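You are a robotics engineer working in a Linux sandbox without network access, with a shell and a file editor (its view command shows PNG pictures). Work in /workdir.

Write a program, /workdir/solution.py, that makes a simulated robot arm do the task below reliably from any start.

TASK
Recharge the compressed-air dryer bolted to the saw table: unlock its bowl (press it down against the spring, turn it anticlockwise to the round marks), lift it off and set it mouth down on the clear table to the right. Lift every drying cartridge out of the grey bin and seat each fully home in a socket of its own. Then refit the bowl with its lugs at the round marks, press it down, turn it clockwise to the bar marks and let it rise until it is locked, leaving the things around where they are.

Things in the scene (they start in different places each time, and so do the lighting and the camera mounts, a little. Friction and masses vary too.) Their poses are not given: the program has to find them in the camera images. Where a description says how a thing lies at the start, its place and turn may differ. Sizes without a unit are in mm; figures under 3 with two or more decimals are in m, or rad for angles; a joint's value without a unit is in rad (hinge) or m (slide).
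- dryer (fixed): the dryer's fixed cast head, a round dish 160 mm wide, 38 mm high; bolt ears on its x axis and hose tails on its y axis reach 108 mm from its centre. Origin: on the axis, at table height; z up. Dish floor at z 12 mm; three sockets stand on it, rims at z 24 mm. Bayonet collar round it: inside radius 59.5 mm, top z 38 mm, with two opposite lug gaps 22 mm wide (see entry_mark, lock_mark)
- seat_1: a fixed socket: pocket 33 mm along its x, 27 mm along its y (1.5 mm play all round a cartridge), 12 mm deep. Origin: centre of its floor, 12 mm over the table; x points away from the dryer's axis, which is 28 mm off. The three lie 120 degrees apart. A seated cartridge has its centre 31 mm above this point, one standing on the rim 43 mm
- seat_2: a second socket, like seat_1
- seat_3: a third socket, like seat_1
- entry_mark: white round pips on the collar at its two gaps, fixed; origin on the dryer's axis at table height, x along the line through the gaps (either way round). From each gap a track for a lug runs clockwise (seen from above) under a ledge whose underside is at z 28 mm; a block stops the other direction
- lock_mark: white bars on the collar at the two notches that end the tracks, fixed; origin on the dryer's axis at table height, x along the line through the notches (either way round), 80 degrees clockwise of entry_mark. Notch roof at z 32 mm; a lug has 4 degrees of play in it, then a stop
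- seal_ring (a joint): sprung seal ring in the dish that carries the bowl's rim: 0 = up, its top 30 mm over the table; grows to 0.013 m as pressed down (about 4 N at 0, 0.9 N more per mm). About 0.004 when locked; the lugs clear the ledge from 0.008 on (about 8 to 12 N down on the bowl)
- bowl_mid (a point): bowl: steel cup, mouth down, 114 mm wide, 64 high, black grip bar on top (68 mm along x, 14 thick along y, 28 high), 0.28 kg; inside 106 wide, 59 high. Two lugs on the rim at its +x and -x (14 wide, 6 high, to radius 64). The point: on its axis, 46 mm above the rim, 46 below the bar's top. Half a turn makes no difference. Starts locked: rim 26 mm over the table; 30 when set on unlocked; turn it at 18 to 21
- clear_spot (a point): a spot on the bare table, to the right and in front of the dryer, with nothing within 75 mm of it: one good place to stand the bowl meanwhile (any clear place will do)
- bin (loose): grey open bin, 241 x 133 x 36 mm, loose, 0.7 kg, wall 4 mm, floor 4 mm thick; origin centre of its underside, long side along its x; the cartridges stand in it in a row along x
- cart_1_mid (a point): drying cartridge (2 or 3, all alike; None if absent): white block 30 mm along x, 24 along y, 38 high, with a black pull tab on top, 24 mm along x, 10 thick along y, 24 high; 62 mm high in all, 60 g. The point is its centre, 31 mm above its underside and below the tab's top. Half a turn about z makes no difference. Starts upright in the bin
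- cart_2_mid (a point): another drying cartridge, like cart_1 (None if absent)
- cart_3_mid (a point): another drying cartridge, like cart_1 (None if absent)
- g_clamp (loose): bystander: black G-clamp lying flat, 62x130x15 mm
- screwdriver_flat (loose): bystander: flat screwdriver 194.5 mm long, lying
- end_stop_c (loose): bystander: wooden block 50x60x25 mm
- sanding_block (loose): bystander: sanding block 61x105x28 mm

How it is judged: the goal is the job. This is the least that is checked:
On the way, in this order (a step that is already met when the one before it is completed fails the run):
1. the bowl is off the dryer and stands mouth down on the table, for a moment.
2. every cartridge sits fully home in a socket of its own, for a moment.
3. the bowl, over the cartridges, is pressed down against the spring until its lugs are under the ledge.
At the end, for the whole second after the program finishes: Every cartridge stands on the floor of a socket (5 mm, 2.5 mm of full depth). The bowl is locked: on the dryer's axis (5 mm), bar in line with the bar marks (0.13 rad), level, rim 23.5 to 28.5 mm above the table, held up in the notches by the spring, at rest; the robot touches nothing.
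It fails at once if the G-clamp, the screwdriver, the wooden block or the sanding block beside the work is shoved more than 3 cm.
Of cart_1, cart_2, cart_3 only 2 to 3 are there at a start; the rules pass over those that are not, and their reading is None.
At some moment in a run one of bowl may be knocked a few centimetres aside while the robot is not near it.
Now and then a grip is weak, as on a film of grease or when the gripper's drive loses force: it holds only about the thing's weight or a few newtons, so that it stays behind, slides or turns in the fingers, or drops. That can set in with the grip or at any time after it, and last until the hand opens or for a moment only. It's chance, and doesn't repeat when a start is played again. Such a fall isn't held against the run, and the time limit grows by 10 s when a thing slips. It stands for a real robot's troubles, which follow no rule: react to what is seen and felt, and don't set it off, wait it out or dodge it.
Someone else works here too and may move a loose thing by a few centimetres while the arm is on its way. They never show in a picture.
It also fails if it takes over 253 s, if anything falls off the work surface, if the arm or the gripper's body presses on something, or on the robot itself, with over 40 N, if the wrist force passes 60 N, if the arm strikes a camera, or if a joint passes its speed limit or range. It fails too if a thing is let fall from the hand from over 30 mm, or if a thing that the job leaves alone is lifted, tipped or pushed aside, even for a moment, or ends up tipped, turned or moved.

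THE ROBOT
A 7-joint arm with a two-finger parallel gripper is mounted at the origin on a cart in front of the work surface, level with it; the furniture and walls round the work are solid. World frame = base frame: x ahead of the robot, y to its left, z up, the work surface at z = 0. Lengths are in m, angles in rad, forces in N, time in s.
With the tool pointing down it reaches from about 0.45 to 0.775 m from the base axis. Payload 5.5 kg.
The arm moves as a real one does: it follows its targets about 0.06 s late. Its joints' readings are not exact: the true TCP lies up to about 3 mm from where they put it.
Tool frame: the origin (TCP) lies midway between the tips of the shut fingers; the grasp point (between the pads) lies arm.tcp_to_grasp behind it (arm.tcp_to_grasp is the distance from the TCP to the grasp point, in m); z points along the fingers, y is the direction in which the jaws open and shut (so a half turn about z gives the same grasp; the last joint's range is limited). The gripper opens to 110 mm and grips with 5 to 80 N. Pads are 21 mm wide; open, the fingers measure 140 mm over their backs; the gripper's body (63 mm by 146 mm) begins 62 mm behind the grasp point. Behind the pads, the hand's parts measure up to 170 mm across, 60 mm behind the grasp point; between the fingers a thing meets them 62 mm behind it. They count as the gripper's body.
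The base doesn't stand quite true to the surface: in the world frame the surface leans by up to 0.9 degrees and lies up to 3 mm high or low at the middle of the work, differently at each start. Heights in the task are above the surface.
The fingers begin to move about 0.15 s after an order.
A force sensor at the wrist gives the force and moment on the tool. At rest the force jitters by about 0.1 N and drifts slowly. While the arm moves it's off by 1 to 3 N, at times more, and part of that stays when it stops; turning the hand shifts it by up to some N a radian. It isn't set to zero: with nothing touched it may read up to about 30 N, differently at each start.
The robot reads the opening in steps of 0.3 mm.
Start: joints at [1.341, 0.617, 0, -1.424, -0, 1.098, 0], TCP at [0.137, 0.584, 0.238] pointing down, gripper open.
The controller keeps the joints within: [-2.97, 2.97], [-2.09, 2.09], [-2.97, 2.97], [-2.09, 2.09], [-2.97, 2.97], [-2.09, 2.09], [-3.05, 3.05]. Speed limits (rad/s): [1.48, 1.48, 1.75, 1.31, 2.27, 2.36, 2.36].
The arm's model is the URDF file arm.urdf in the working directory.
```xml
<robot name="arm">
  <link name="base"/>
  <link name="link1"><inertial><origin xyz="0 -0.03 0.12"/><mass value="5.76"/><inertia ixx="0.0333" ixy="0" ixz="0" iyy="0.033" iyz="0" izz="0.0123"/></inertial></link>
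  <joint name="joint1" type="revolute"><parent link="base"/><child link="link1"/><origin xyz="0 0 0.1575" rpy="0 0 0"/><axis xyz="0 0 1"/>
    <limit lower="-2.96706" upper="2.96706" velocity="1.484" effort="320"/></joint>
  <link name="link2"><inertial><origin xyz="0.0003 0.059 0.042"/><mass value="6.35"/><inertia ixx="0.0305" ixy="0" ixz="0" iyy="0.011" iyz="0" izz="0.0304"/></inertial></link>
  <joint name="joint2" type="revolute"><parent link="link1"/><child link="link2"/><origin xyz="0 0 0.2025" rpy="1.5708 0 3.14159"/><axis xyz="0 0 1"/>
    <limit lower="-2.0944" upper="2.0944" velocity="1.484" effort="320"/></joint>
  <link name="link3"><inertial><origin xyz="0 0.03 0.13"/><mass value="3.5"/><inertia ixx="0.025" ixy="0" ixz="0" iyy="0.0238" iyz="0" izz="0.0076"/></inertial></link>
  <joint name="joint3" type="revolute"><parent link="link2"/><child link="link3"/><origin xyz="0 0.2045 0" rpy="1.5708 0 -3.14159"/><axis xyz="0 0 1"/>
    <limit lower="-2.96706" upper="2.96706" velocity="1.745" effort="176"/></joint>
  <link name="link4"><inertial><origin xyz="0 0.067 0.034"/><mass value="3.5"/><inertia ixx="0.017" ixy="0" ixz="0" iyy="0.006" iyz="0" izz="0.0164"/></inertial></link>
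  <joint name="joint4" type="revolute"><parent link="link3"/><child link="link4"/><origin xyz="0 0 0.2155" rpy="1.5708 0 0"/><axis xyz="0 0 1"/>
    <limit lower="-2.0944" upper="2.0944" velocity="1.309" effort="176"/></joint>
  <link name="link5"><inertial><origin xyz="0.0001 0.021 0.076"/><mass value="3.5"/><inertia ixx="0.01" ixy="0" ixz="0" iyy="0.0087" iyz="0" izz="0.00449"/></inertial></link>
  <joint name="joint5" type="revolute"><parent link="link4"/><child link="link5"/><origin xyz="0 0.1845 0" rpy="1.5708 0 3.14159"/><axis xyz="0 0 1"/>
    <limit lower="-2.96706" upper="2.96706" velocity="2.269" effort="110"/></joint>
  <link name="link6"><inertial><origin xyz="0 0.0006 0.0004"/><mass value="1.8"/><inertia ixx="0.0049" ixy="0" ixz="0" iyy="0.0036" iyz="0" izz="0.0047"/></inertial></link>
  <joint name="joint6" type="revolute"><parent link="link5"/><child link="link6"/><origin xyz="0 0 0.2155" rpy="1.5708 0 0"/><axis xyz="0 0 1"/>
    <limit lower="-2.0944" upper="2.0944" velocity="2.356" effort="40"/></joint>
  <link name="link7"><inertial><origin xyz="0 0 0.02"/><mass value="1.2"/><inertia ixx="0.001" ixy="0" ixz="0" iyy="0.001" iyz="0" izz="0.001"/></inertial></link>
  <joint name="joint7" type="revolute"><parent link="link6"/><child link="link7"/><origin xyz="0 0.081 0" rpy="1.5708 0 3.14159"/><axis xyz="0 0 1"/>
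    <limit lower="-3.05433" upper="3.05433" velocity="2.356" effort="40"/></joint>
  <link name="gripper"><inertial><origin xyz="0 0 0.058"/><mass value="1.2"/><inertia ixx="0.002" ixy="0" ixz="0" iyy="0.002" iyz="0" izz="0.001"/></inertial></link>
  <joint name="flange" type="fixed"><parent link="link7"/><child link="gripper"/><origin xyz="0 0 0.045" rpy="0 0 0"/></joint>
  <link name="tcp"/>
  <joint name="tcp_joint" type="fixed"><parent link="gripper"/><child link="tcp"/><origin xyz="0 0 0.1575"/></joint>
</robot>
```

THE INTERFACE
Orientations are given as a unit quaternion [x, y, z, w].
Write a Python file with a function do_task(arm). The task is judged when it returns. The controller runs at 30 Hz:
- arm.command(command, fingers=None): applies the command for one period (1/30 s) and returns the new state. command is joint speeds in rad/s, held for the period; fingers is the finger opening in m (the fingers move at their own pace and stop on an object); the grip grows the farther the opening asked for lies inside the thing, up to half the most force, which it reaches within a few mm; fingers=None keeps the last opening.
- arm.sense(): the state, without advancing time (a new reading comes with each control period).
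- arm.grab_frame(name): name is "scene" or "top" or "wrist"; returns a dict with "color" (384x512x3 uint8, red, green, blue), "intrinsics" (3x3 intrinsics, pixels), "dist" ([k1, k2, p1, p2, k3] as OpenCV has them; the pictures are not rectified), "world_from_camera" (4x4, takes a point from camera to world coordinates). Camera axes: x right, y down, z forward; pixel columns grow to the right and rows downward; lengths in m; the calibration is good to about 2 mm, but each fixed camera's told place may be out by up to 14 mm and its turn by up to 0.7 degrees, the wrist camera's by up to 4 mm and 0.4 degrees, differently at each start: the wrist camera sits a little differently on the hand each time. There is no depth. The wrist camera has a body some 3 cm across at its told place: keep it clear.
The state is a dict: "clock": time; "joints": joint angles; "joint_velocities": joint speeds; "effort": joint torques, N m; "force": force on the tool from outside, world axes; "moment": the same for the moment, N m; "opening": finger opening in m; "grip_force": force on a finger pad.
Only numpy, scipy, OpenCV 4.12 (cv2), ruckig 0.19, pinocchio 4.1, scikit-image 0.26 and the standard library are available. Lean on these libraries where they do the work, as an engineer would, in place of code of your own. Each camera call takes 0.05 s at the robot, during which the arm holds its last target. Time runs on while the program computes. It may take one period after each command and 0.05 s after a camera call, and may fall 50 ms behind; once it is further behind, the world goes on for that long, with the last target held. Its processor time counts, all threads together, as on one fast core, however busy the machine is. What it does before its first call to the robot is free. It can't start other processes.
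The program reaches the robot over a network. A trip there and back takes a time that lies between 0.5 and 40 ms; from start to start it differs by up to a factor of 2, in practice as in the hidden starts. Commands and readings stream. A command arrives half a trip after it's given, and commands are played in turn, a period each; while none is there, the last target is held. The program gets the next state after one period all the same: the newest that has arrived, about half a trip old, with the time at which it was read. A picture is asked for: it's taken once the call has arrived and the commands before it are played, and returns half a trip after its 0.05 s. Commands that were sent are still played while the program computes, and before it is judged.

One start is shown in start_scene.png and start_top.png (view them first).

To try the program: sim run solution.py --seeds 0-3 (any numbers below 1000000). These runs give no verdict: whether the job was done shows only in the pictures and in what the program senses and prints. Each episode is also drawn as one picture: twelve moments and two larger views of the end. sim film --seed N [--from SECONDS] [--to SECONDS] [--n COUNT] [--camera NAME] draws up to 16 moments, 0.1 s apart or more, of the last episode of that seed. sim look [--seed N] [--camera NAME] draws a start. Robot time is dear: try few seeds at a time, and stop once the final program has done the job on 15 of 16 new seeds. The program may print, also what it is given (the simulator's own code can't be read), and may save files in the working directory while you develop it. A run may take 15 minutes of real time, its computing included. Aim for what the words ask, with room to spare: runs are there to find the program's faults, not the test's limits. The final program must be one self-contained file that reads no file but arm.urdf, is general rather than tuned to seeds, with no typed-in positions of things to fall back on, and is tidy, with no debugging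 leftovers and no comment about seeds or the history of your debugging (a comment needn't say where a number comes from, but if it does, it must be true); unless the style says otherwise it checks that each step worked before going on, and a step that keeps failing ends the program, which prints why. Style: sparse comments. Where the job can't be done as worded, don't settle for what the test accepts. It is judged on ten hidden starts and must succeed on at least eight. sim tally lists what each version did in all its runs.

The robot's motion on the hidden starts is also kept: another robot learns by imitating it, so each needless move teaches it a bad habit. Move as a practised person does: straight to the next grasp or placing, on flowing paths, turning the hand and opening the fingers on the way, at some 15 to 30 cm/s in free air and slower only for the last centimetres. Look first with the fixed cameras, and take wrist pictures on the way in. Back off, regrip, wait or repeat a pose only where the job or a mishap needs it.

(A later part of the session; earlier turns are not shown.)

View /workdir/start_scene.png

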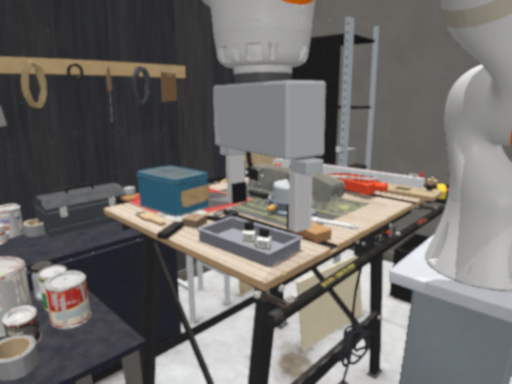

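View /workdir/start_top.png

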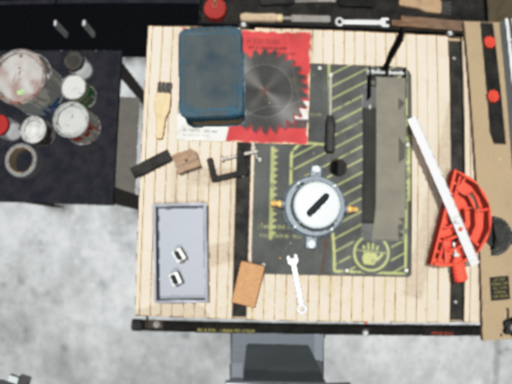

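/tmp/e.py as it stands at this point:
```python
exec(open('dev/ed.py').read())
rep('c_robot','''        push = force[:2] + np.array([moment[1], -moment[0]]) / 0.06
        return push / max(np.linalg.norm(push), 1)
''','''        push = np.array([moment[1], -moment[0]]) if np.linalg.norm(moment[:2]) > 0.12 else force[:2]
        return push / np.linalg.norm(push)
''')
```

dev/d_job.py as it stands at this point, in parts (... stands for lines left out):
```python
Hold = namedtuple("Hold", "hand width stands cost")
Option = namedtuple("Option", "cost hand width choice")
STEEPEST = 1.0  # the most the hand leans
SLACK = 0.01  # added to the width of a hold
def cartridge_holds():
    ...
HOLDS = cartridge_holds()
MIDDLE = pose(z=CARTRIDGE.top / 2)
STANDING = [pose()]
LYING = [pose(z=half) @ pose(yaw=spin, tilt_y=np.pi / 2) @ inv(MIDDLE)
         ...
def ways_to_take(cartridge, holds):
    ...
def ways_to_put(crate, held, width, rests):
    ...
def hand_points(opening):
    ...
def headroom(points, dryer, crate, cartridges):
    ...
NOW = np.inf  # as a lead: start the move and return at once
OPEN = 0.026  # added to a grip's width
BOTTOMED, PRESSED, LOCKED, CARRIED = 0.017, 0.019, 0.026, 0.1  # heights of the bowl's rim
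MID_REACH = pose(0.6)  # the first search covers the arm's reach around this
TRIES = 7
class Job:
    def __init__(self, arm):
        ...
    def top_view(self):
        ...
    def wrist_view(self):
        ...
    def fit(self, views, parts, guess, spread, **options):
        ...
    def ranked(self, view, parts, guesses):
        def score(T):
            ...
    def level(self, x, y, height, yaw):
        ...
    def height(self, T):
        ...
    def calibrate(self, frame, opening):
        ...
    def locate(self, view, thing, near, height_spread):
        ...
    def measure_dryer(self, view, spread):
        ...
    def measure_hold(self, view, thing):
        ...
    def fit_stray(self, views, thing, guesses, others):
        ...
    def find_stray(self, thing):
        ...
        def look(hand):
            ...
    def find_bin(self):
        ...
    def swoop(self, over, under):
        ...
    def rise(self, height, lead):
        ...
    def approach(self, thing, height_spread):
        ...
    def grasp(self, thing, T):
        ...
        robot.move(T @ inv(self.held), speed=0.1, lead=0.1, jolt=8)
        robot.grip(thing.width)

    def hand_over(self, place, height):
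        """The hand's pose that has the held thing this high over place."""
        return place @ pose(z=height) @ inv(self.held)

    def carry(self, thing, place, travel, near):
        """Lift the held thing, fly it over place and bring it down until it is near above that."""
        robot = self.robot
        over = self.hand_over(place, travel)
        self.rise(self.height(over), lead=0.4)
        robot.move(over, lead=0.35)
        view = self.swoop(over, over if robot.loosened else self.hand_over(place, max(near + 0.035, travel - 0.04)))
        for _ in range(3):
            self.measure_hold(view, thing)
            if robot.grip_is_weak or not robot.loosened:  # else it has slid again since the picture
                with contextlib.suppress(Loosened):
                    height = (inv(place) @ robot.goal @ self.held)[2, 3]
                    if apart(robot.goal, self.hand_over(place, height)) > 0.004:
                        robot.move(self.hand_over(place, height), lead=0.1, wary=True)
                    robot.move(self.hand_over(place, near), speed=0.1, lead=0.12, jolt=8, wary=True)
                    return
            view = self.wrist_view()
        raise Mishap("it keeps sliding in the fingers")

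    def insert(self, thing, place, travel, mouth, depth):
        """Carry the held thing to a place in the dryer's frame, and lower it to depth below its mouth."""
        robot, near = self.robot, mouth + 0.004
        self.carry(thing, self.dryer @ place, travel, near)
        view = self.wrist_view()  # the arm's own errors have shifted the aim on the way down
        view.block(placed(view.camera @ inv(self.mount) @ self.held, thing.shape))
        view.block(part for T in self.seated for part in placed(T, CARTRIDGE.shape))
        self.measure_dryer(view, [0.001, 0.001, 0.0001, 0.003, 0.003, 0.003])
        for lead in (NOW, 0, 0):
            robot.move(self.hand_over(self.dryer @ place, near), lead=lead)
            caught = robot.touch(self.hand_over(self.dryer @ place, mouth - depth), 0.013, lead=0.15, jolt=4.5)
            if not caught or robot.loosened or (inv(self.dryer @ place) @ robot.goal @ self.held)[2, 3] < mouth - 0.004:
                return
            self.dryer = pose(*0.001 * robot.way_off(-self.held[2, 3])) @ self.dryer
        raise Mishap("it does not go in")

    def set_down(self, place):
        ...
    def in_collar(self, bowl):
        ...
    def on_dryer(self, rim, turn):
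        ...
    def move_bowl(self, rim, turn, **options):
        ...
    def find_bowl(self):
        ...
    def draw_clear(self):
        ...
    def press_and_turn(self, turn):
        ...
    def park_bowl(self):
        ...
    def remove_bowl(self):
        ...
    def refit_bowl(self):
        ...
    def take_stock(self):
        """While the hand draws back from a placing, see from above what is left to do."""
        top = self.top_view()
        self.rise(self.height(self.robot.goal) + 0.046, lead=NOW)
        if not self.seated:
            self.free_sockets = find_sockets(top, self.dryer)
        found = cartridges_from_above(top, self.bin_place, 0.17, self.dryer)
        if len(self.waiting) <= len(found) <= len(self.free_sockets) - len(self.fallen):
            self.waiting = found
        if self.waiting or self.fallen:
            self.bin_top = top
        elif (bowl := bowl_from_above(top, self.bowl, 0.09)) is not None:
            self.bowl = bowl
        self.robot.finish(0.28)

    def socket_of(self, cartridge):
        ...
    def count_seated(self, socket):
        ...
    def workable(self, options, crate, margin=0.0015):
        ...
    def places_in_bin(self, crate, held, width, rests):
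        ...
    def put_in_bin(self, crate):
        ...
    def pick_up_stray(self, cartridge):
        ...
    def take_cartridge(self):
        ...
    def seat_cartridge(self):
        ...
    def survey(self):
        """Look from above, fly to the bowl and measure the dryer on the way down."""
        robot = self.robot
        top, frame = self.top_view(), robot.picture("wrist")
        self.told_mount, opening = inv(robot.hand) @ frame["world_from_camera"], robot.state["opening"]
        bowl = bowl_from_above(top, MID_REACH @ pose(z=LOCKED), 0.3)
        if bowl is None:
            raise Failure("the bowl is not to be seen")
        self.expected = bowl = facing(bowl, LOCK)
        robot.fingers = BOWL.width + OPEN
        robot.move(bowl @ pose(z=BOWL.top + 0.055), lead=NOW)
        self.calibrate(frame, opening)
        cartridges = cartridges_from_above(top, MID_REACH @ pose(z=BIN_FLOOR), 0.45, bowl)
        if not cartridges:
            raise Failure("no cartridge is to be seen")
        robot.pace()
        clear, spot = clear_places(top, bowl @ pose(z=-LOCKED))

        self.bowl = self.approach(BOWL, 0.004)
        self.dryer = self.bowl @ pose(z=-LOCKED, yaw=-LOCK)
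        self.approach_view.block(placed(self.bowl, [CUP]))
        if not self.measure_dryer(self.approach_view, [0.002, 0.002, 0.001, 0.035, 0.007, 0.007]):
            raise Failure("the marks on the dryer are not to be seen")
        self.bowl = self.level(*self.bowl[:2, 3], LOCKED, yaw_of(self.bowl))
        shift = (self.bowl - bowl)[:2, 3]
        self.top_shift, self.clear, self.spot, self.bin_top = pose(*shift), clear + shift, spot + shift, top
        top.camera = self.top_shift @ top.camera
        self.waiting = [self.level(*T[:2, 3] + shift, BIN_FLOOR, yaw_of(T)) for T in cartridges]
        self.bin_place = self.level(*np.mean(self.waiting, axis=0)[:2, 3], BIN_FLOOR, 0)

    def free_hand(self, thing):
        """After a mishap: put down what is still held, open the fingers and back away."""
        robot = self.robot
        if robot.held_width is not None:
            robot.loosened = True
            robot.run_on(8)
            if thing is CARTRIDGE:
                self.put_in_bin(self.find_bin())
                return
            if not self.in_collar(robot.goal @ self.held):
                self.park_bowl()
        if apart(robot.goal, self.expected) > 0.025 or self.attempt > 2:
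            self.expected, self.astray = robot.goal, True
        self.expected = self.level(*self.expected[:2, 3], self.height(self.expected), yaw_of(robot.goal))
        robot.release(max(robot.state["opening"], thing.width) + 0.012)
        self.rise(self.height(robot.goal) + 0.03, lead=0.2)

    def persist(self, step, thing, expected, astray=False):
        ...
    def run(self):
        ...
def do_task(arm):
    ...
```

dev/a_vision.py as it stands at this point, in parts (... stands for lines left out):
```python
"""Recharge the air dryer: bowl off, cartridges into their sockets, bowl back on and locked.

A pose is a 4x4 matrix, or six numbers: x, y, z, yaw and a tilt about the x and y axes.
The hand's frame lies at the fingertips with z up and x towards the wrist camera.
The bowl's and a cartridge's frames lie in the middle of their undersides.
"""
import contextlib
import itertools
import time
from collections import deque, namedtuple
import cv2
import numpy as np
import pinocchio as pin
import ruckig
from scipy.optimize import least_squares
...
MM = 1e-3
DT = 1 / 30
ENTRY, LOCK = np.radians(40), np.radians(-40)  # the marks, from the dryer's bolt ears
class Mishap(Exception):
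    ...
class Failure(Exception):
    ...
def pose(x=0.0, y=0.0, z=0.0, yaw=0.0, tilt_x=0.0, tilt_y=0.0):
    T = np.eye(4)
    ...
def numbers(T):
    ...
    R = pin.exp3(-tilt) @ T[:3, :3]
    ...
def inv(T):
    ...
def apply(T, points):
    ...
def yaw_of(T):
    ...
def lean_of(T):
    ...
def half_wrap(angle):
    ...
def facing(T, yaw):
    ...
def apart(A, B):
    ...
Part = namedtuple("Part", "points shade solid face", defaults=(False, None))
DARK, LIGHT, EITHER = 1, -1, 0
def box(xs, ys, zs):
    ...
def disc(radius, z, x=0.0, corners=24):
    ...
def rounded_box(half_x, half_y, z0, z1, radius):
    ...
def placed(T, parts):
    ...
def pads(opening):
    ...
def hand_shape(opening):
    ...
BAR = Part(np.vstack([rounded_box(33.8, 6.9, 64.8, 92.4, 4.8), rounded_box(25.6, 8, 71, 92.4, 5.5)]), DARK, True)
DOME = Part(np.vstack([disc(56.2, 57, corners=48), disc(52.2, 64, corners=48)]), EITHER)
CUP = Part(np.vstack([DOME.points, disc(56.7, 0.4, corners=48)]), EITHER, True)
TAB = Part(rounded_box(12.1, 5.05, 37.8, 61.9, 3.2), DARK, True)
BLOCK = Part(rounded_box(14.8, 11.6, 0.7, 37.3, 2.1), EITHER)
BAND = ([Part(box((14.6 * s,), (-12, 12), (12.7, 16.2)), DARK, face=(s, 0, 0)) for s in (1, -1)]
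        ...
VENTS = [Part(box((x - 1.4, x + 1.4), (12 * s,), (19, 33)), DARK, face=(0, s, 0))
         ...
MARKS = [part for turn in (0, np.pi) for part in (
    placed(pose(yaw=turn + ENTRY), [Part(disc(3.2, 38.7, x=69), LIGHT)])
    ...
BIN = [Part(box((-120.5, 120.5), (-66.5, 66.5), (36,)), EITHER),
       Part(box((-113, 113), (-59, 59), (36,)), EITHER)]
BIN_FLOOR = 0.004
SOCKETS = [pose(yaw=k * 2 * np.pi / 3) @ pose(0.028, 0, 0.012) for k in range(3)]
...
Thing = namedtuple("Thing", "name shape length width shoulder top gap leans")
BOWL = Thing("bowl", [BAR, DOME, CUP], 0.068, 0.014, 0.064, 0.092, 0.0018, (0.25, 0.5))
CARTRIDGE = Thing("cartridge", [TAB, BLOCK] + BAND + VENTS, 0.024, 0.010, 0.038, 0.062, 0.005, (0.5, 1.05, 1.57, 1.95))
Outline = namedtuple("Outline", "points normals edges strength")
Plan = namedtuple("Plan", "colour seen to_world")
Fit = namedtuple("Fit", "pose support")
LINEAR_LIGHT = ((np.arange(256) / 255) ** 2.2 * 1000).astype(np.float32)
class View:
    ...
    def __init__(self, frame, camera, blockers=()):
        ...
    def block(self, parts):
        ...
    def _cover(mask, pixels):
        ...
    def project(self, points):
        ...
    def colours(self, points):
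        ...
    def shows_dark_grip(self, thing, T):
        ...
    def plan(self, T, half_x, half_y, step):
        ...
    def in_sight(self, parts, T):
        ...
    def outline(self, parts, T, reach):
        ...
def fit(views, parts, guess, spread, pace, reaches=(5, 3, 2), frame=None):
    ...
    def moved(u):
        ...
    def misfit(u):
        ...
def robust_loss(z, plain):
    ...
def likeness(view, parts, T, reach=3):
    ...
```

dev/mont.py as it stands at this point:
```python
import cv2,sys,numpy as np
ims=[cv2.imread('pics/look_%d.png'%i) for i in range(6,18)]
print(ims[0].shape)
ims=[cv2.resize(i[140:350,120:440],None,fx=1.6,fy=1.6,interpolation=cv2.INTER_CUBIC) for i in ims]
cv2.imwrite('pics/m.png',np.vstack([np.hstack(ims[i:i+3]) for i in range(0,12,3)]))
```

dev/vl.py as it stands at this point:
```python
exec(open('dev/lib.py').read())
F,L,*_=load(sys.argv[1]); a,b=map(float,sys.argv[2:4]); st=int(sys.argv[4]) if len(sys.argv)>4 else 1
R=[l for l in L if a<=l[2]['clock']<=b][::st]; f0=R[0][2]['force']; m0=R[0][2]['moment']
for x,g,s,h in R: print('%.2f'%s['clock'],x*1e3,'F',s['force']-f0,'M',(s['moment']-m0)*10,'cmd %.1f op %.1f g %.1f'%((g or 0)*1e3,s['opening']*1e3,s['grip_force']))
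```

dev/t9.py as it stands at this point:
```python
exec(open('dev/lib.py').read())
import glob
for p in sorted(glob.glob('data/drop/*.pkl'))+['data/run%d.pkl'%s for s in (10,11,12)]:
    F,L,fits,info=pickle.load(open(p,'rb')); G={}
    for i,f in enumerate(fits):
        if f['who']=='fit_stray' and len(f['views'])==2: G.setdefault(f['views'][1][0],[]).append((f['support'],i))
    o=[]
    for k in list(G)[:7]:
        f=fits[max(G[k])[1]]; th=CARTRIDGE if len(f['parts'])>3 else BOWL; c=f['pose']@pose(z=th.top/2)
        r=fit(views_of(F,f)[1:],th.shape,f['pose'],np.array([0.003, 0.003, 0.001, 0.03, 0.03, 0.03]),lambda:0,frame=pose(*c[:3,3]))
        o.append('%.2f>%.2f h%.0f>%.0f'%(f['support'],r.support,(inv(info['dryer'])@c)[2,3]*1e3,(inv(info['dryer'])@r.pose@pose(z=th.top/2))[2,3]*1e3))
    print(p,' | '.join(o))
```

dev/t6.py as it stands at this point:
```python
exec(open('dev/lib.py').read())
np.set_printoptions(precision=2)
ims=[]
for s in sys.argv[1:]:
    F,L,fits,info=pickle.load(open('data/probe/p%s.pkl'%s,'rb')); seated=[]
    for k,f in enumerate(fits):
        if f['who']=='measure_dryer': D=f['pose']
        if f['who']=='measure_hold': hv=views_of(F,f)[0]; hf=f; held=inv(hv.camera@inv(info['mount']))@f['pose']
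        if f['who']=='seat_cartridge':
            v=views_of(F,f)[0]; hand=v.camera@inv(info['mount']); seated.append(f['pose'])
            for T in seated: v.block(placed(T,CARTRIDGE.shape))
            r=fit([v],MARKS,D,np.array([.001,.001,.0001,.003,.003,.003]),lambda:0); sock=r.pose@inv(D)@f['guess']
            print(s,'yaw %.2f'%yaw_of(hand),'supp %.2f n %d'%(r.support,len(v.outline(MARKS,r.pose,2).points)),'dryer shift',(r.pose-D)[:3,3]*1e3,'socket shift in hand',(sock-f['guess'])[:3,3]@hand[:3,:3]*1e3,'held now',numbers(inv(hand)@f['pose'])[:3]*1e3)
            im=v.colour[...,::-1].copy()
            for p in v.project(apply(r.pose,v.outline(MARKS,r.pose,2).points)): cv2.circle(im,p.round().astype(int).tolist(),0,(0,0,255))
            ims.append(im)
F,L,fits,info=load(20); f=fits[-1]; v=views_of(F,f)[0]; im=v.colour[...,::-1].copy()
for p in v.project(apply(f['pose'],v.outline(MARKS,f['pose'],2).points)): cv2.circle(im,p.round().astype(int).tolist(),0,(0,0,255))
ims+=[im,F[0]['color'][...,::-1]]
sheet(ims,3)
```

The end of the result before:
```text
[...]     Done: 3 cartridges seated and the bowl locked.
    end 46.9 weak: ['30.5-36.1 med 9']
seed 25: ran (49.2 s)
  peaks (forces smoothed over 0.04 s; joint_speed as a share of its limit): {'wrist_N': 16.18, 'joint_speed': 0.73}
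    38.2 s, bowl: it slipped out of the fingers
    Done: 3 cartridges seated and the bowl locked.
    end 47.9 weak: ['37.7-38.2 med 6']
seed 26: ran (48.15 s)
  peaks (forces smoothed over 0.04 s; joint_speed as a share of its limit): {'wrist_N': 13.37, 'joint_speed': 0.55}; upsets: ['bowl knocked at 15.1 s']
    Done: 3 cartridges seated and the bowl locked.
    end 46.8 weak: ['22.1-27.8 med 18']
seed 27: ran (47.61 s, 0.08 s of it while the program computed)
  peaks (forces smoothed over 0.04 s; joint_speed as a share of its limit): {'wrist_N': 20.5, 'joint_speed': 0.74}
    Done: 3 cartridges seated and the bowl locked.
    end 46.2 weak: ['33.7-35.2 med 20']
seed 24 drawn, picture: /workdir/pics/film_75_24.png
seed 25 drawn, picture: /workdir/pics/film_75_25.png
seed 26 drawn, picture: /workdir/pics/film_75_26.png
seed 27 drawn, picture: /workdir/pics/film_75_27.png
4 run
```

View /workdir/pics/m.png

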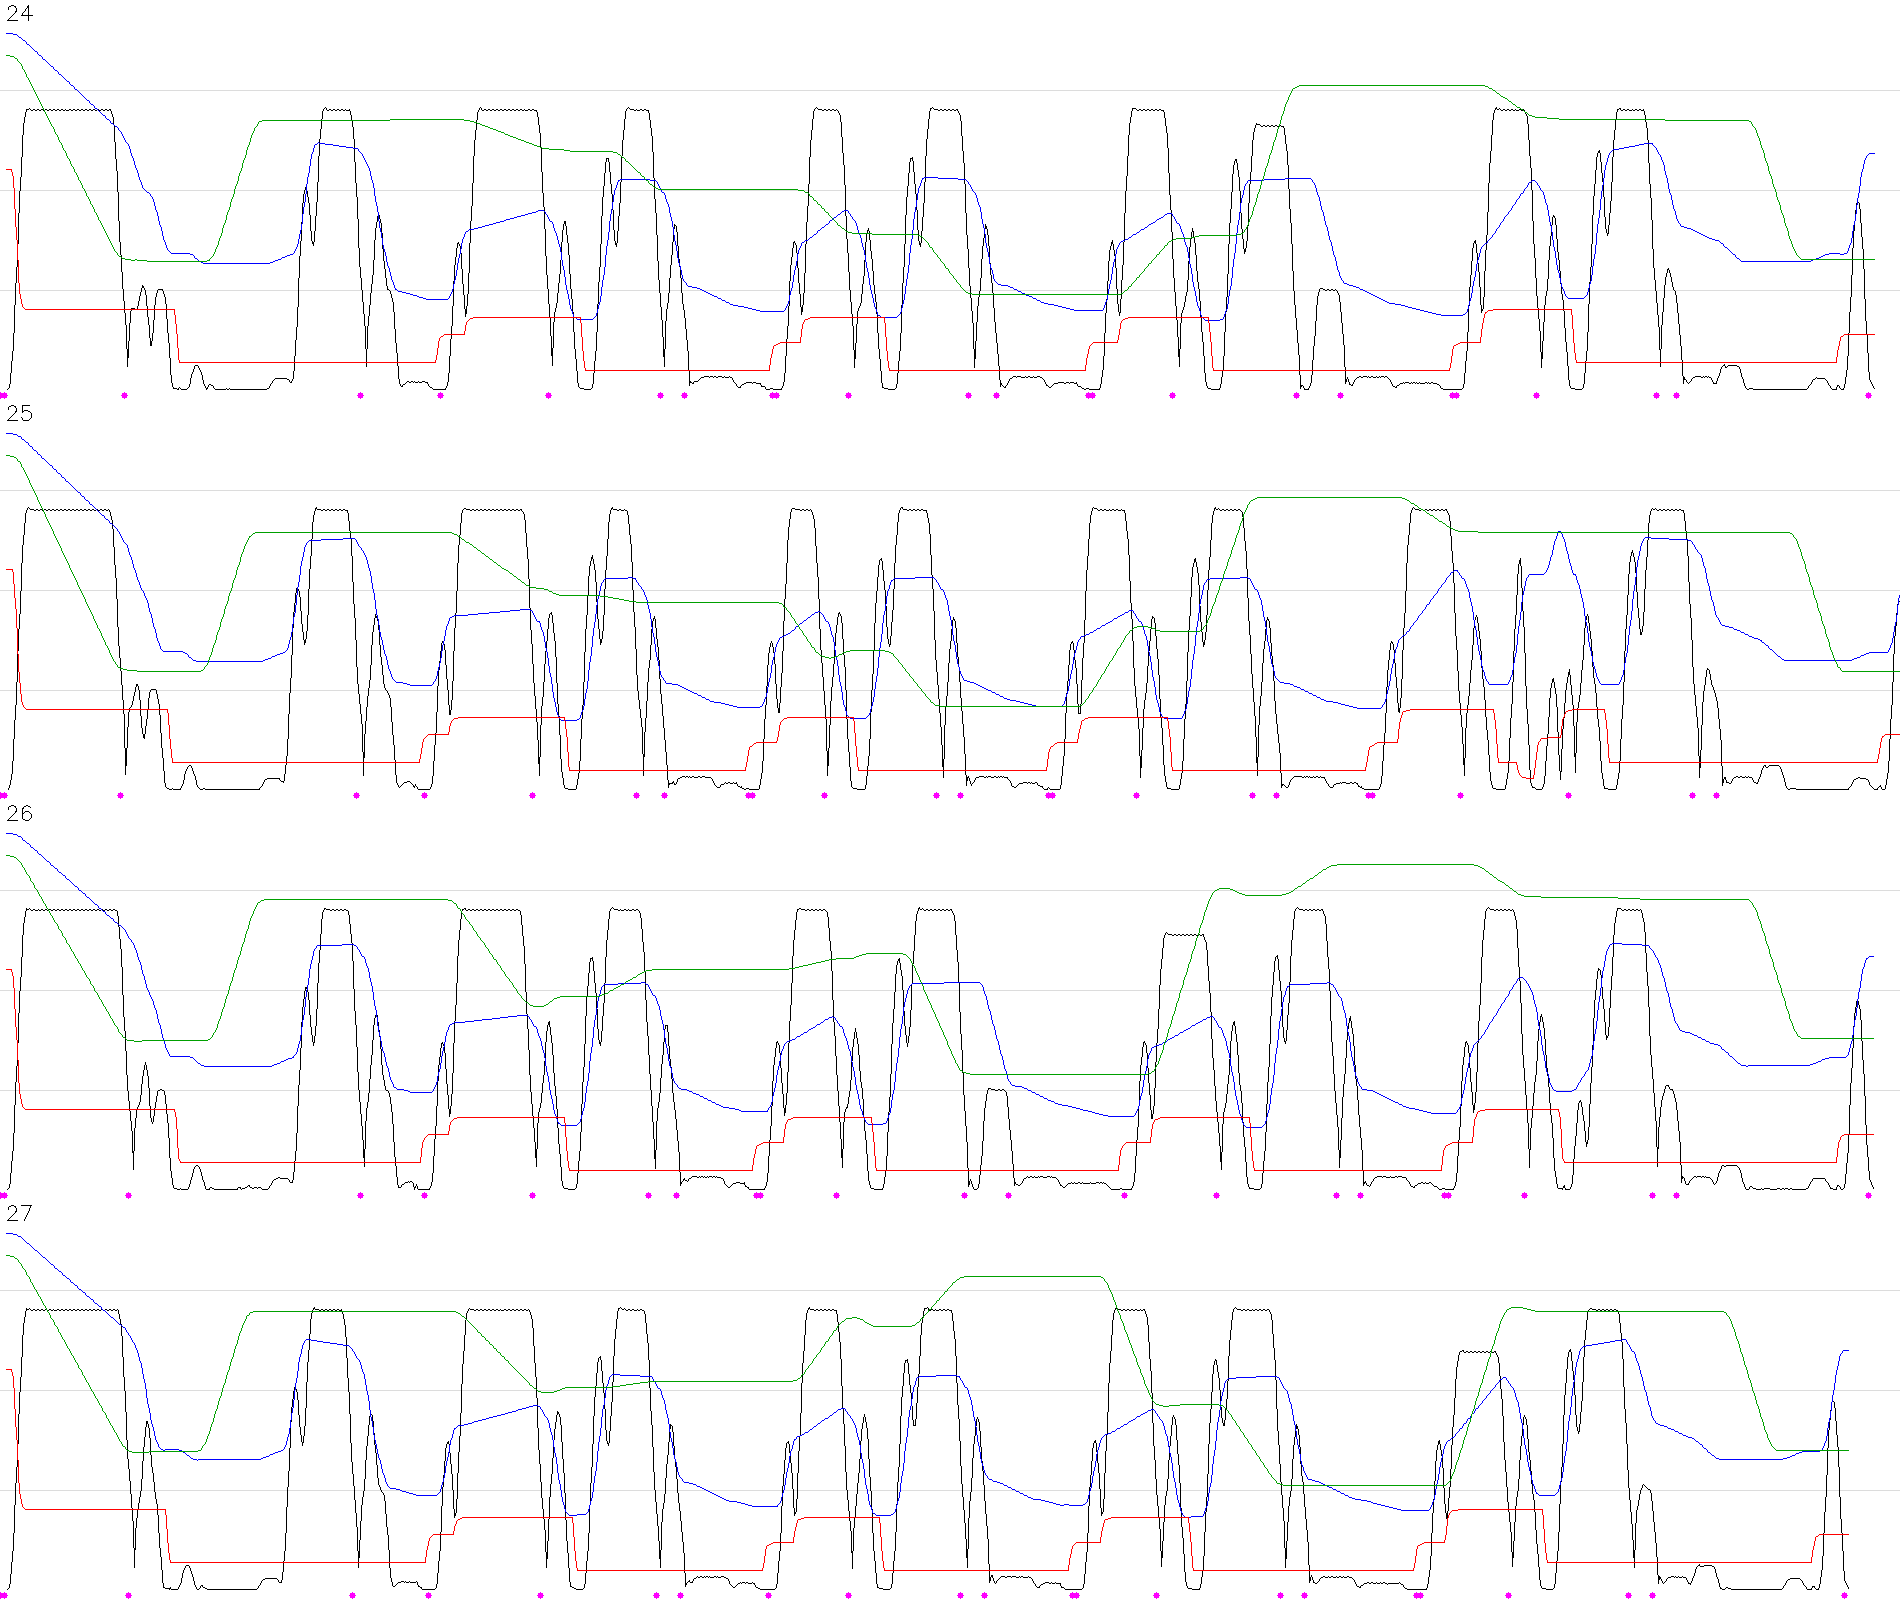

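```bash
cd /workdir; cat > /tmp/e.py <<'E'
exec(open('dev/ed.py').read())
rep('d_job',"self.rise(self.height(robot.goal) + 0.03, lead=0.2)","self.rise(thing.top + 0.05, lead=0.2)",
'''        self.top_shift, self.clear, self.spot, self.bin_top = pose(*shift), clear + shift, spot + shift, top
        top.camera = self.top_shift @ top.camera
''','''        self.top_shift, self.clear, self.spot = pose(*shift), clear + shift, spot + shift
''',
'''            caught = robot.touch(self.hand_over(self.dryer @ place, mouth - depth), 0.013, lead=0.15, jolt=4.5)
            if not caught or robot.loosened or (inv(self.dryer @ place) @ robot.goal @ self.held)[2, 3] < mouth - 0.004:
''','''            caught = robot.touch(self.hand_over(self.dryer @ place, mouth - depth), 0.013, lead=0.15, jolt=4.5)
            if not caught or robot.loosened or self.held_above(self.dryer @ place) < mouth - 0.004:
''',
'''                    height = (inv(place) @ robot.goal @ self.held)[2, 3]
                    if apart(robot.goal, self.hand_over(place, height)) > 0.004:
                        robot.move(self.hand_over(place, height), lead=0.1, wary=True)
''','''                    aligned = self.hand_over(place, self.held_above(place))
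                    if apart(robot.goal, aligned) > 0.004:
                        robot.move(aligned, lead=0.1, wary=True)
''',
'''    def carry(self''','''    def held_above(self, place):
        return (inv(place) @ self.robot.goal @ self.held)[2, 3]

    def carry(self''',
'''        if self.waiting or self.fallen:
            self.bin_top = top
        elif (bowl''','''        if self.waiting or self.fallen:
            self.bin_top = top
        elif (bowl''',
"        robot.move(bowl @ pose(z=BOWL.top + 0.055), lead=NOW)\n","        robot.move(bowl @ pose(z=BOWL.top + 0.055), lead=NOW)\n")
rep('a_vision',"A pose is a 4x4 matrix,","""The top camera finds things roughly. On the way in, the wrist camera measures them by fitting their
outlines to the picture. Force and grip are watched throughout, and what slips is picked up again.

A pose is a 4x4 matrix,""")
E
python3 /tmp/e.py; cat dev/[a-d]_*.py > solution.py; python3 - <<'E'
import ast,re,collections
s=open('solution.py').read(); t=ast.parse(s)
names=[n.name for n in ast.walk(t) if isinstance(n,(ast.FunctionDef,ast.ClassDef))]+[x.id for n in t.body if isinstance(n,ast.Assign) for tg in n.targets for x in ast.walk(tg) if isinstance(x,ast.Name)]+[n.attr for n in ast.walk(t) if isinstance(n,ast.Attribute) and isinstance(n.ctx,ast.Store)]
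print('used once:',[n for n in set(names) if len(re.findall(r'\b%s\b'%n,s))<2]); print(len(s.splitlines()),[i for i,l in enumerate(s.splitlines()) if len(l)>120]); print(re.findall(r'(?i)seed|debug|todo',s))
E
sed -n '/^# -* the job/,$p' solution.py | sed -n '/def swoop/,/def press_and_turn/p'; sed -n '/def survey/,/def free_hand/p' solution.py
```

```text
used once: ['do_task', 'target_position', 'max_jerk', 'current_position', 'max_velocity']
1261 []
[]
    def swoop(self, over, under):
        """Fly to one pose, round the corner towards one below it, and take a picture on the way."""
        self.robot.move(over, lead=0.35)
        self.robot.move(under, speed=0.08, lead=NOW)
        self.robot.run_on(7)
        return self.wrist_view()

    def rise(self, height, lead):
        """Take the fingertips straight up to this height."""
        goal = self.robot.goal
        if self.height(goal) < height:
            self.robot.move(pose(*self.dryer[:3, 2] * (height - self.height(goal))) @ goal, lead=lead)

    def approach(self, thing, height_spread):
        """Come down over the expected thing and return its pose."""
        guess = self.expected
        self.robot.fingers = thing.width + OPEN
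        self.approach_view = self.swoop(guess @ pose(z=thing.top + 0.055), guess @ pose(z=thing.top + 0.016))
        found = self.locate(self.approach_view, thing, guess, height_spread)
        if found is not None and apart(found, guess) > 0.03:
            self.expected = found
            self.robot.move(found @ pose(z=thing.top + 0.02), lead=0.12)
            self.approach_view = self.wrist_view()
            found = self.locate(self.approach_view, thing, found, height_spread)
        if found is None:
            self.astray = True
            raise Mishap("it is not where it was")
        return found

    def grasp(self, thing, T):
        """Take the thing at T by its grip."""
        robot = self.robot
        self.expected, self.held = T, pose(z=-thing.shoulder - thing.gap)
        robot.fingers = thing.width + OPEN
        if apart(robot.goal, T) > 0.007 or abs(yaw_of(robot.goal) - yaw_of(T)) > 0.2:
            robot.move(T @ pose(z=thing.top + 0.014), lead=0.22)
        robot.move(T @ inv(self.held), speed=0.1, lead=0.1, jolt=8)
        robot.grip(thing.width)

    def hand_over(self, place, height):
        """The hand's pose that has the held thing this high over place."""
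        return place @ pose(z=height) @ inv(self.held)

    def held_above(self, place):
        return (inv(place) @ self.robot.goal @ self.held)[2, 3]

    def carry(self, thing, place, travel, near):
        """Lift the held thing, fly it over place and bring it down until it is near above that."""
        robot = self.robot
        over = self.hand_over(place, travel)
        self.rise(self.height(over), lead=0.4)
        robot.move(over, lead=0.35)
        view = self.swoop(over, over if robot.loosened else self.hand_over(place, max(near + 0.035, travel - 0.04)))
        for _ in range(3):
            self.measure_hold(view, thing)
            if robot.grip_is_weak or not robot.loosened:  # else it has slid again since the picture
                with contextlib.suppress(Loosened):
                    aligned = self.hand_over(place, self.held_above(place))
                    if apart(robot.goal, aligned) > 0.004:
                        robot.move(aligned, lead=0.1, wary=True)
                    robot.move(self.hand_over(place, near), speed=0.1, lead=0.12, jolt=8, wary=True)
                    return
            view = self.wrist_view()
        raise Mishap("it keeps sliding in the fingers")

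    def insert(self, thing, place, travel, mouth, depth):
        """Carry the held thing to a place in the dryer's frame, and lower it to depth below its mouth."""
        robot, near = self.robot, mouth + 0.004
        self.carry(thing, self.dryer @ place, travel, near)
        view = self.wrist_view()  # the arm's own errors have shifted the aim on the way down
        view.block(placed(view.camera @ inv(self.mount) @ self.held, thing.shape))
        view.block(part for T in self.seated for part in placed(T, CARTRIDGE.shape))
        self.measure_dryer(view, [0.001, 0.001, 0.0001, 0.003, 0.003, 0.003])
        for lead in (NOW, 0, 0):
            robot.move(self.hand_over(self.dryer @ place, near), lead=lead)
            caught = robot.touch(self.hand_over(self.dryer @ place, mouth - depth), 0.013, lead=0.15, jolt=4.5)
            if not caught or robot.loosened or self.held_above(self.dryer @ place) < mouth - 0.004:
                return
            self.dryer = pose(*0.001 * robot.way_off(-self.held[2, 3])) @ self.dryer
        raise Mishap("it does not go in")

    def set_down(self, place):
        """Lower the held thing the last millimetres on to place, and let go."""
        robot = self.robot
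        if not robot.touch(self.hand_over(place, -0.025), 0.008) and not robot.loosened:
            raise Mishap("it did not meet the table")
        robot.release(robot.held_width + 0.014)

    # ---- the bowl

    def in_collar(self, bowl):
        return apart(bowl, self.dryer) < 0.005 and self.height(bowl) < 0.034 and lean_of(bowl) < 0.06

    def on_dryer(self, rim, turn):
        return self.dryer @ pose(z=rim, yaw=turn)

    def move_bowl(self, rim, turn, **options):
        self.robot.move(self.on_dryer(rim, turn) @ inv(self.held), **options)

    def find_bowl(self):
        found = self.find_stray(BOWL) if self.astray else self.approach(BOWL, 0.003)
        if lean_of(found) > 0.75:
            raise Failure("the bowl has fallen on its side")
        self.bowl = facing(found, yaw_of(self.dryer) if self.in_collar(found) else yaw_of(self.robot.goal))

    def draw_clear(self):
        """A knock may have left the bowl under something that overhangs: slide it out before lifting."""
        ways = self.clear - self.bowl[:2, 3]
        way = ways[np.linalg.norm(ways, axis=1).argmin()]
        if self.height(self.bowl) < 0.008 and 0.008 < np.linalg.norm(way) < 0.06:
            self.robot.move(pose(*way, 0.012) @ self.robot.goal, speed=0.1, lead=0.2, jolt=8)

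    def press_and_turn(self, turn):
    def survey(self):
        """Look from above, fly to the bowl and measure the dryer on the way down."""
        robot = self.robot
        top, frame = self.top_view(), robot.picture("wrist")
        self.told_mount, opening = inv(robot.hand) @ frame["world_from_camera"], robot.state["opening"]
        bowl = bowl_from_above(top, MID_REACH @ pose(z=LOCKED), 0.3)
        if bowl is None:
            raise Failure("the bowl is not to be seen")
        self.expected = bowl = facing(bowl, LOCK)
        robot.fingers = BOWL.width + OPEN
        robot.move(bowl @ pose(z=BOWL.top + 0.055), lead=NOW)
        self.calibrate(frame, opening)
        cartridges = cartridges_from_above(top, MID_REACH @ pose(z=BIN_FLOOR), 0.45, bowl)
        if not cartridges:
            raise Failure("no cartridge is to be seen")
        robot.pace()
        clear, spot = clear_places(top, bowl @ pose(z=-LOCKED))

        self.bowl = self.approach(BOWL, 0.004)
        self.dryer = self.bowl @ pose(z=-LOCKED, yaw=-LOCK)
        self.approach_view.block(placed(self.bowl, [CUP]))
        if not self.measure_dryer(self.approach_view, [0.002, 0.002, 0.001, 0.035, 0.007, 0.007]):
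            raise Failure("the marks on the dryer are not to be seen")
        self.bowl = self.level(*self.bowl[:2, 3], LOCKED, yaw_of(self.bowl))
        shift = (self.bowl - bowl)[:2, 3]
        self.top_shift, self.clear, self.spot = pose(*shift), clear + shift, spot + shift
        self.waiting = [self.level(*T[:2, 3] + shift, BIN_FLOOR, yaw_of(T)) for T in cartridges]
        self.bin_place = self.level(*np.mean(self.waiting, axis=0)[:2, 3], BIN_FLOOR, 0)

    def free_hand(self, thing):
```

```bash
cd /workdir; sim run solution.py --seeds 28-31 2>&1 | tee data/val1.txt; sim run solution.py --seeds 32-35 2>&1 | tee data/val2.txt
```

```text
seed 28: ran (35.8 s)
  peaks (forces smoothed over 0.04 s; joint_speed as a share of its limit): {'wrist_N': 14.43, 'joint_speed': 0.76}
  printed:
    Done: 2 cartridges seated and the bowl locked.
seed 29: ran (47.48 s)
  peaks (forces smoothed over 0.04 s; joint_speed as a share of its limit): {'wrist_N': 17.94, 'joint_speed': 0.61}
  printed:
    Done: 3 cartridges seated and the bowl locked.
seed 30: ran (48.52 s)
  peaks (forces smoothed over 0.04 s; joint_speed as a share of its limit): {'wrist_N': 13.46, 'joint_speed': 0.71}
  printed:
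    Done: 3 cartridges seated and the bowl locked.
seed 31: ran (54.19 s)
  peaks (forces smoothed over 0.04 s; joint_speed as a share of its limit): {'wrist_N': 27.66, 'joint_speed': 0.63}; upsets: ['bowl knocked at 34.0 s']
  printed:
    7.6 s, bowl: it turned in the fingers
    Done: 3 cartridges seated and the bowl locked.
seed 28 drawn, picture: /workdir/pics/film_79_28.png
seed 29 drawn, picture: /workdir/pics/film_79_29.png
seed 30 drawn, picture: /workdir/pics/film_79_30.png
seed 31 drawn, picture: /workdir/pics/film_79_31.png
4 run
seed 32: ran (37.84 s, 0.07 s of it while the program computed)
  peaks (forces smoothed over 0.04 s; joint_speed as a share of its limit): {'wrist_N': 17.85, 'joint_speed': 0.68}; upsets: ['bowl knocked at 22.6 s']
  printed:
    Done: 2 cartridges seated and the bowl locked.
seed 33: ran (39.73 s, 0.11 s of it while the program computed)
  peaks (forces smoothed over 0.04 s; joint_speed as a share of its limit): {'wrist_N': 21.05, 'joint_speed': 0.62}; upsets: ['bowl knocked at 11.8 s']
  printed:
    Done: 2 cartridges seated and the bowl locked.
seed 34: ran (46.13 s, 0.07 s of it while the program computed)
  peaks (forces smoothed over 0.04 s; joint_speed as a share of its limit): {'wrist_N': 23.68, 'joint_speed': 0.57}
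  printed:
    Done: 3 cartridges seated and the bowl locked.
seed 35: ran (53.48 s, 0.39 s of it while the program computed)
  peaks (forces smoothed over 0.04 s; joint_speed as a share of its limit): {'wrist_N': 16.88, 'joint_speed': 0.64}
  printed:
    20.8 s, cartridge: it is not fully home
    Done: 3 cartridges seated and the bowl locked.
seed 32 drawn, picture: /workdir/pics/film_83_32.png
seed 33 drawn, picture: /workdir/pics/film_83_33.png
seed 34 drawn, picture: /workdir/pics/film_83_34.png
seed 35 drawn, picture: /workdir/pics/film_83_35.png
4 run
```

```bash
cd /workdir; cat > dev/ends.py <<'E'
import cv2,sys,glob,numpy as np
ims=[]
for s in sys.argv[1:]:
    p=max(glob.glob('pics/film_*_%s.png'%s),key=lambda p:int(p.split('_')[1])); im=cv2.imread(p)[675:]
    im=cv2.resize(im,None,fx=.8,fy=.8,interpolation=cv2.INTER_AREA); cv2.putText(im,s,(5,45),0,1,(0,0,255),2); ims.append(im)
while len(ims)%2: ims.append(ims[0]*0)
cv2.imwrite('pics/m.png',np.vstack([np.hstack(ims[i:i+2]) for i in range(0,len(ims),2)]))
E
python3 dev/ends.py 28 29 30 31 32 33 34 35; sim film --seed 35 --from 17.5 --to 27 --n 12 --camera wrist
```

View /workdir/pics/m.png

```text
picture: /workdir/pics/part_4_35.png
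```

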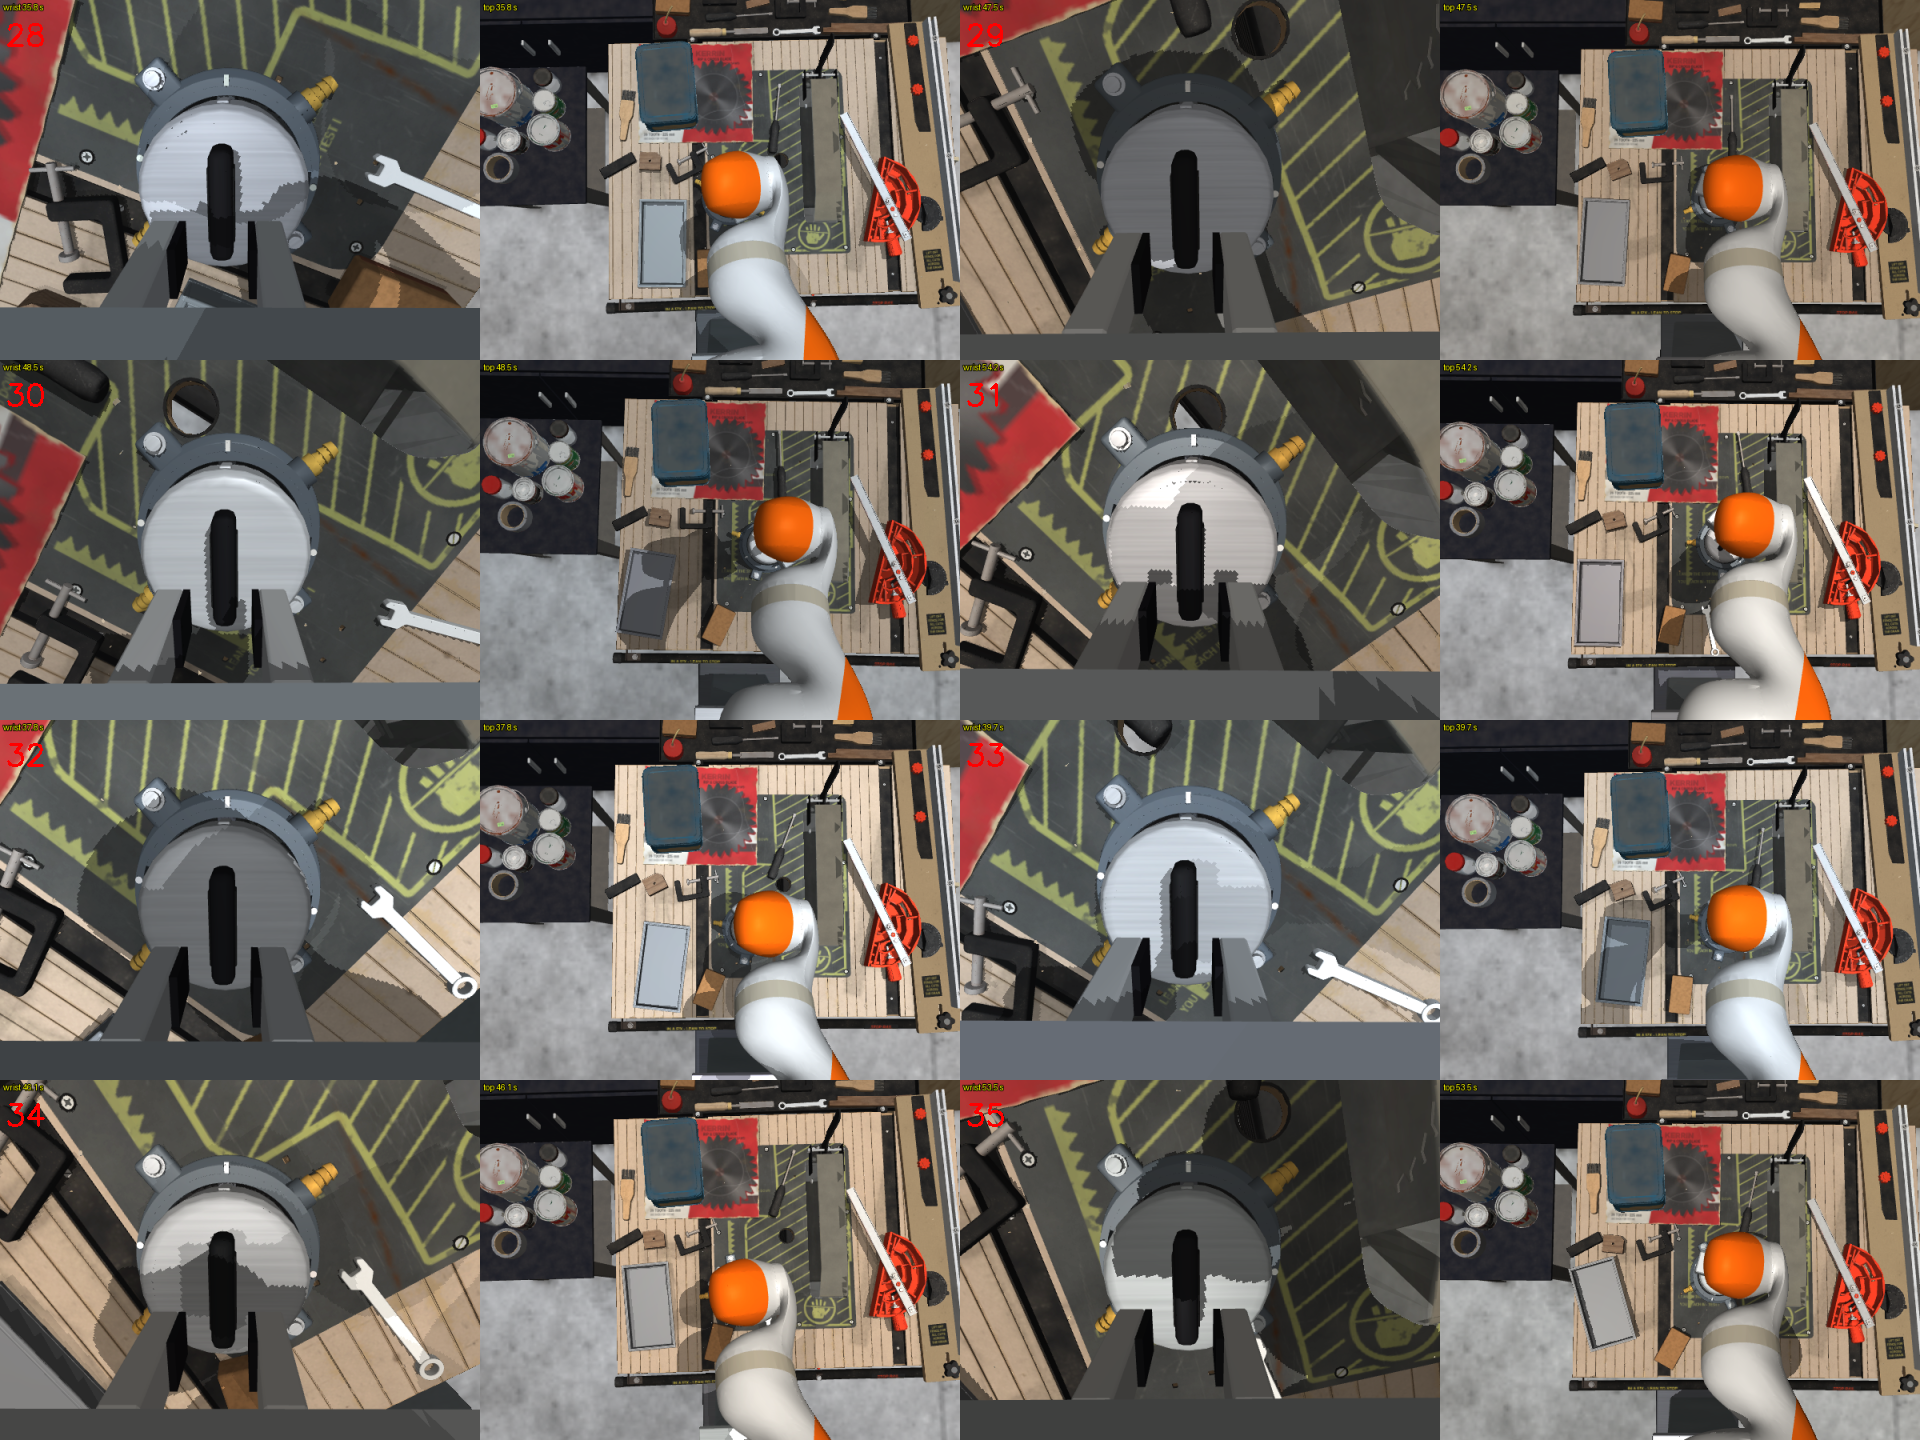

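View /workdir/pics/part_4_35.png

```bash
cd /workdir; python3 - <<'E'
exec(open('dev/lib.py').read())
import glob
S=[]
for p in ['data/run%d.pkl'%s for s in (5,18,19,20,21,22,23,24,25,26,27)]+glob.glob('data/drop/1*.pkl'):
    F,L,fits,info=pickle.load(open(p,'rb'))
    for f in fits:
        if f['who']=='seat_cartridge': S.append((round(f['support'],2),p,numbers(inv(f['guess'])@f['pose'])*1e3))
S.sort(key=lambda s:s[0]); [print(*s) for s in S[:6]]; print(len(S),abs(np.array([s[2] for s in S])).max(0))
E
```

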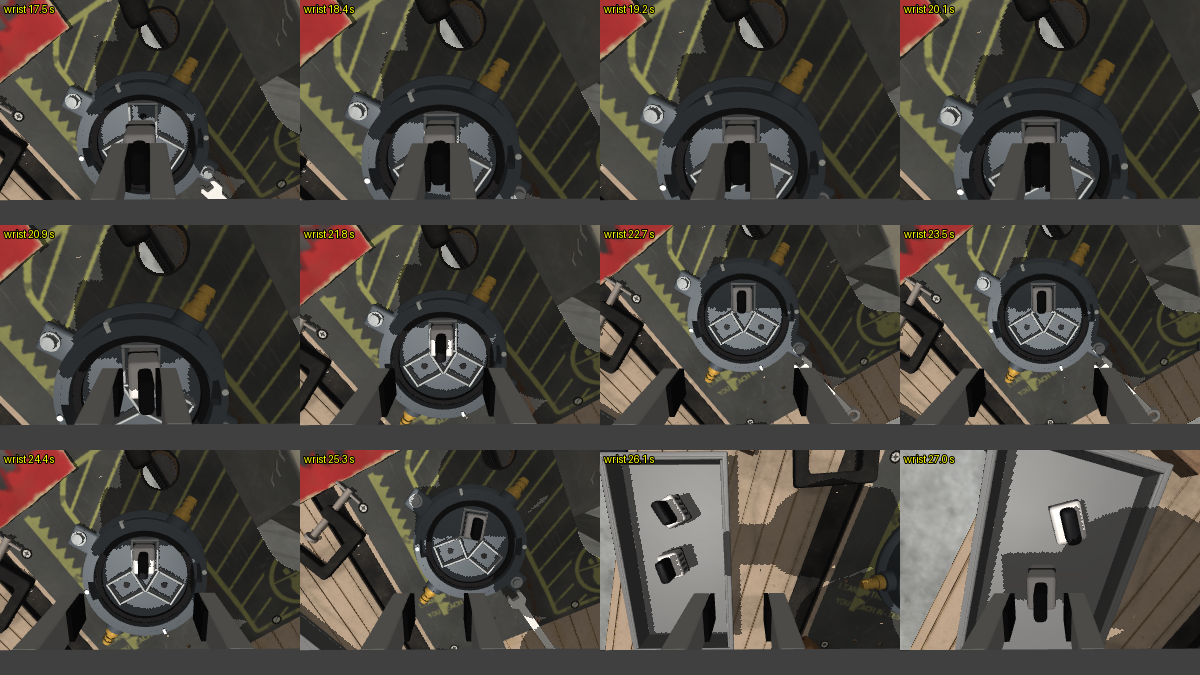

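```text
0.8 data/run23.pkl [-0.   0.3  0.3 -5.1  5.6 -2.2]
0.8 data/run25.pkl [-0.1  0.2  0.1  0.9 -3.1  1.2]
0.8 data/run27.pkl [ 0.1  0.  -0.7 -0.8 -2.3 -3. ]
0.8 data/drop/16d.pkl [ 0.2  0.2  0.1 -4.5 -2.   2.6]
0.81 data/run24.pkl [ 0.4 -0.   0.1  3.  -2.5 -0.5]
0.81 data/run24.pkl [ 0.4 -0.1  0.2  1.3  2.2 -2.2]
39 [1.7 1.  1.1 9.  5.6 9.3]
```

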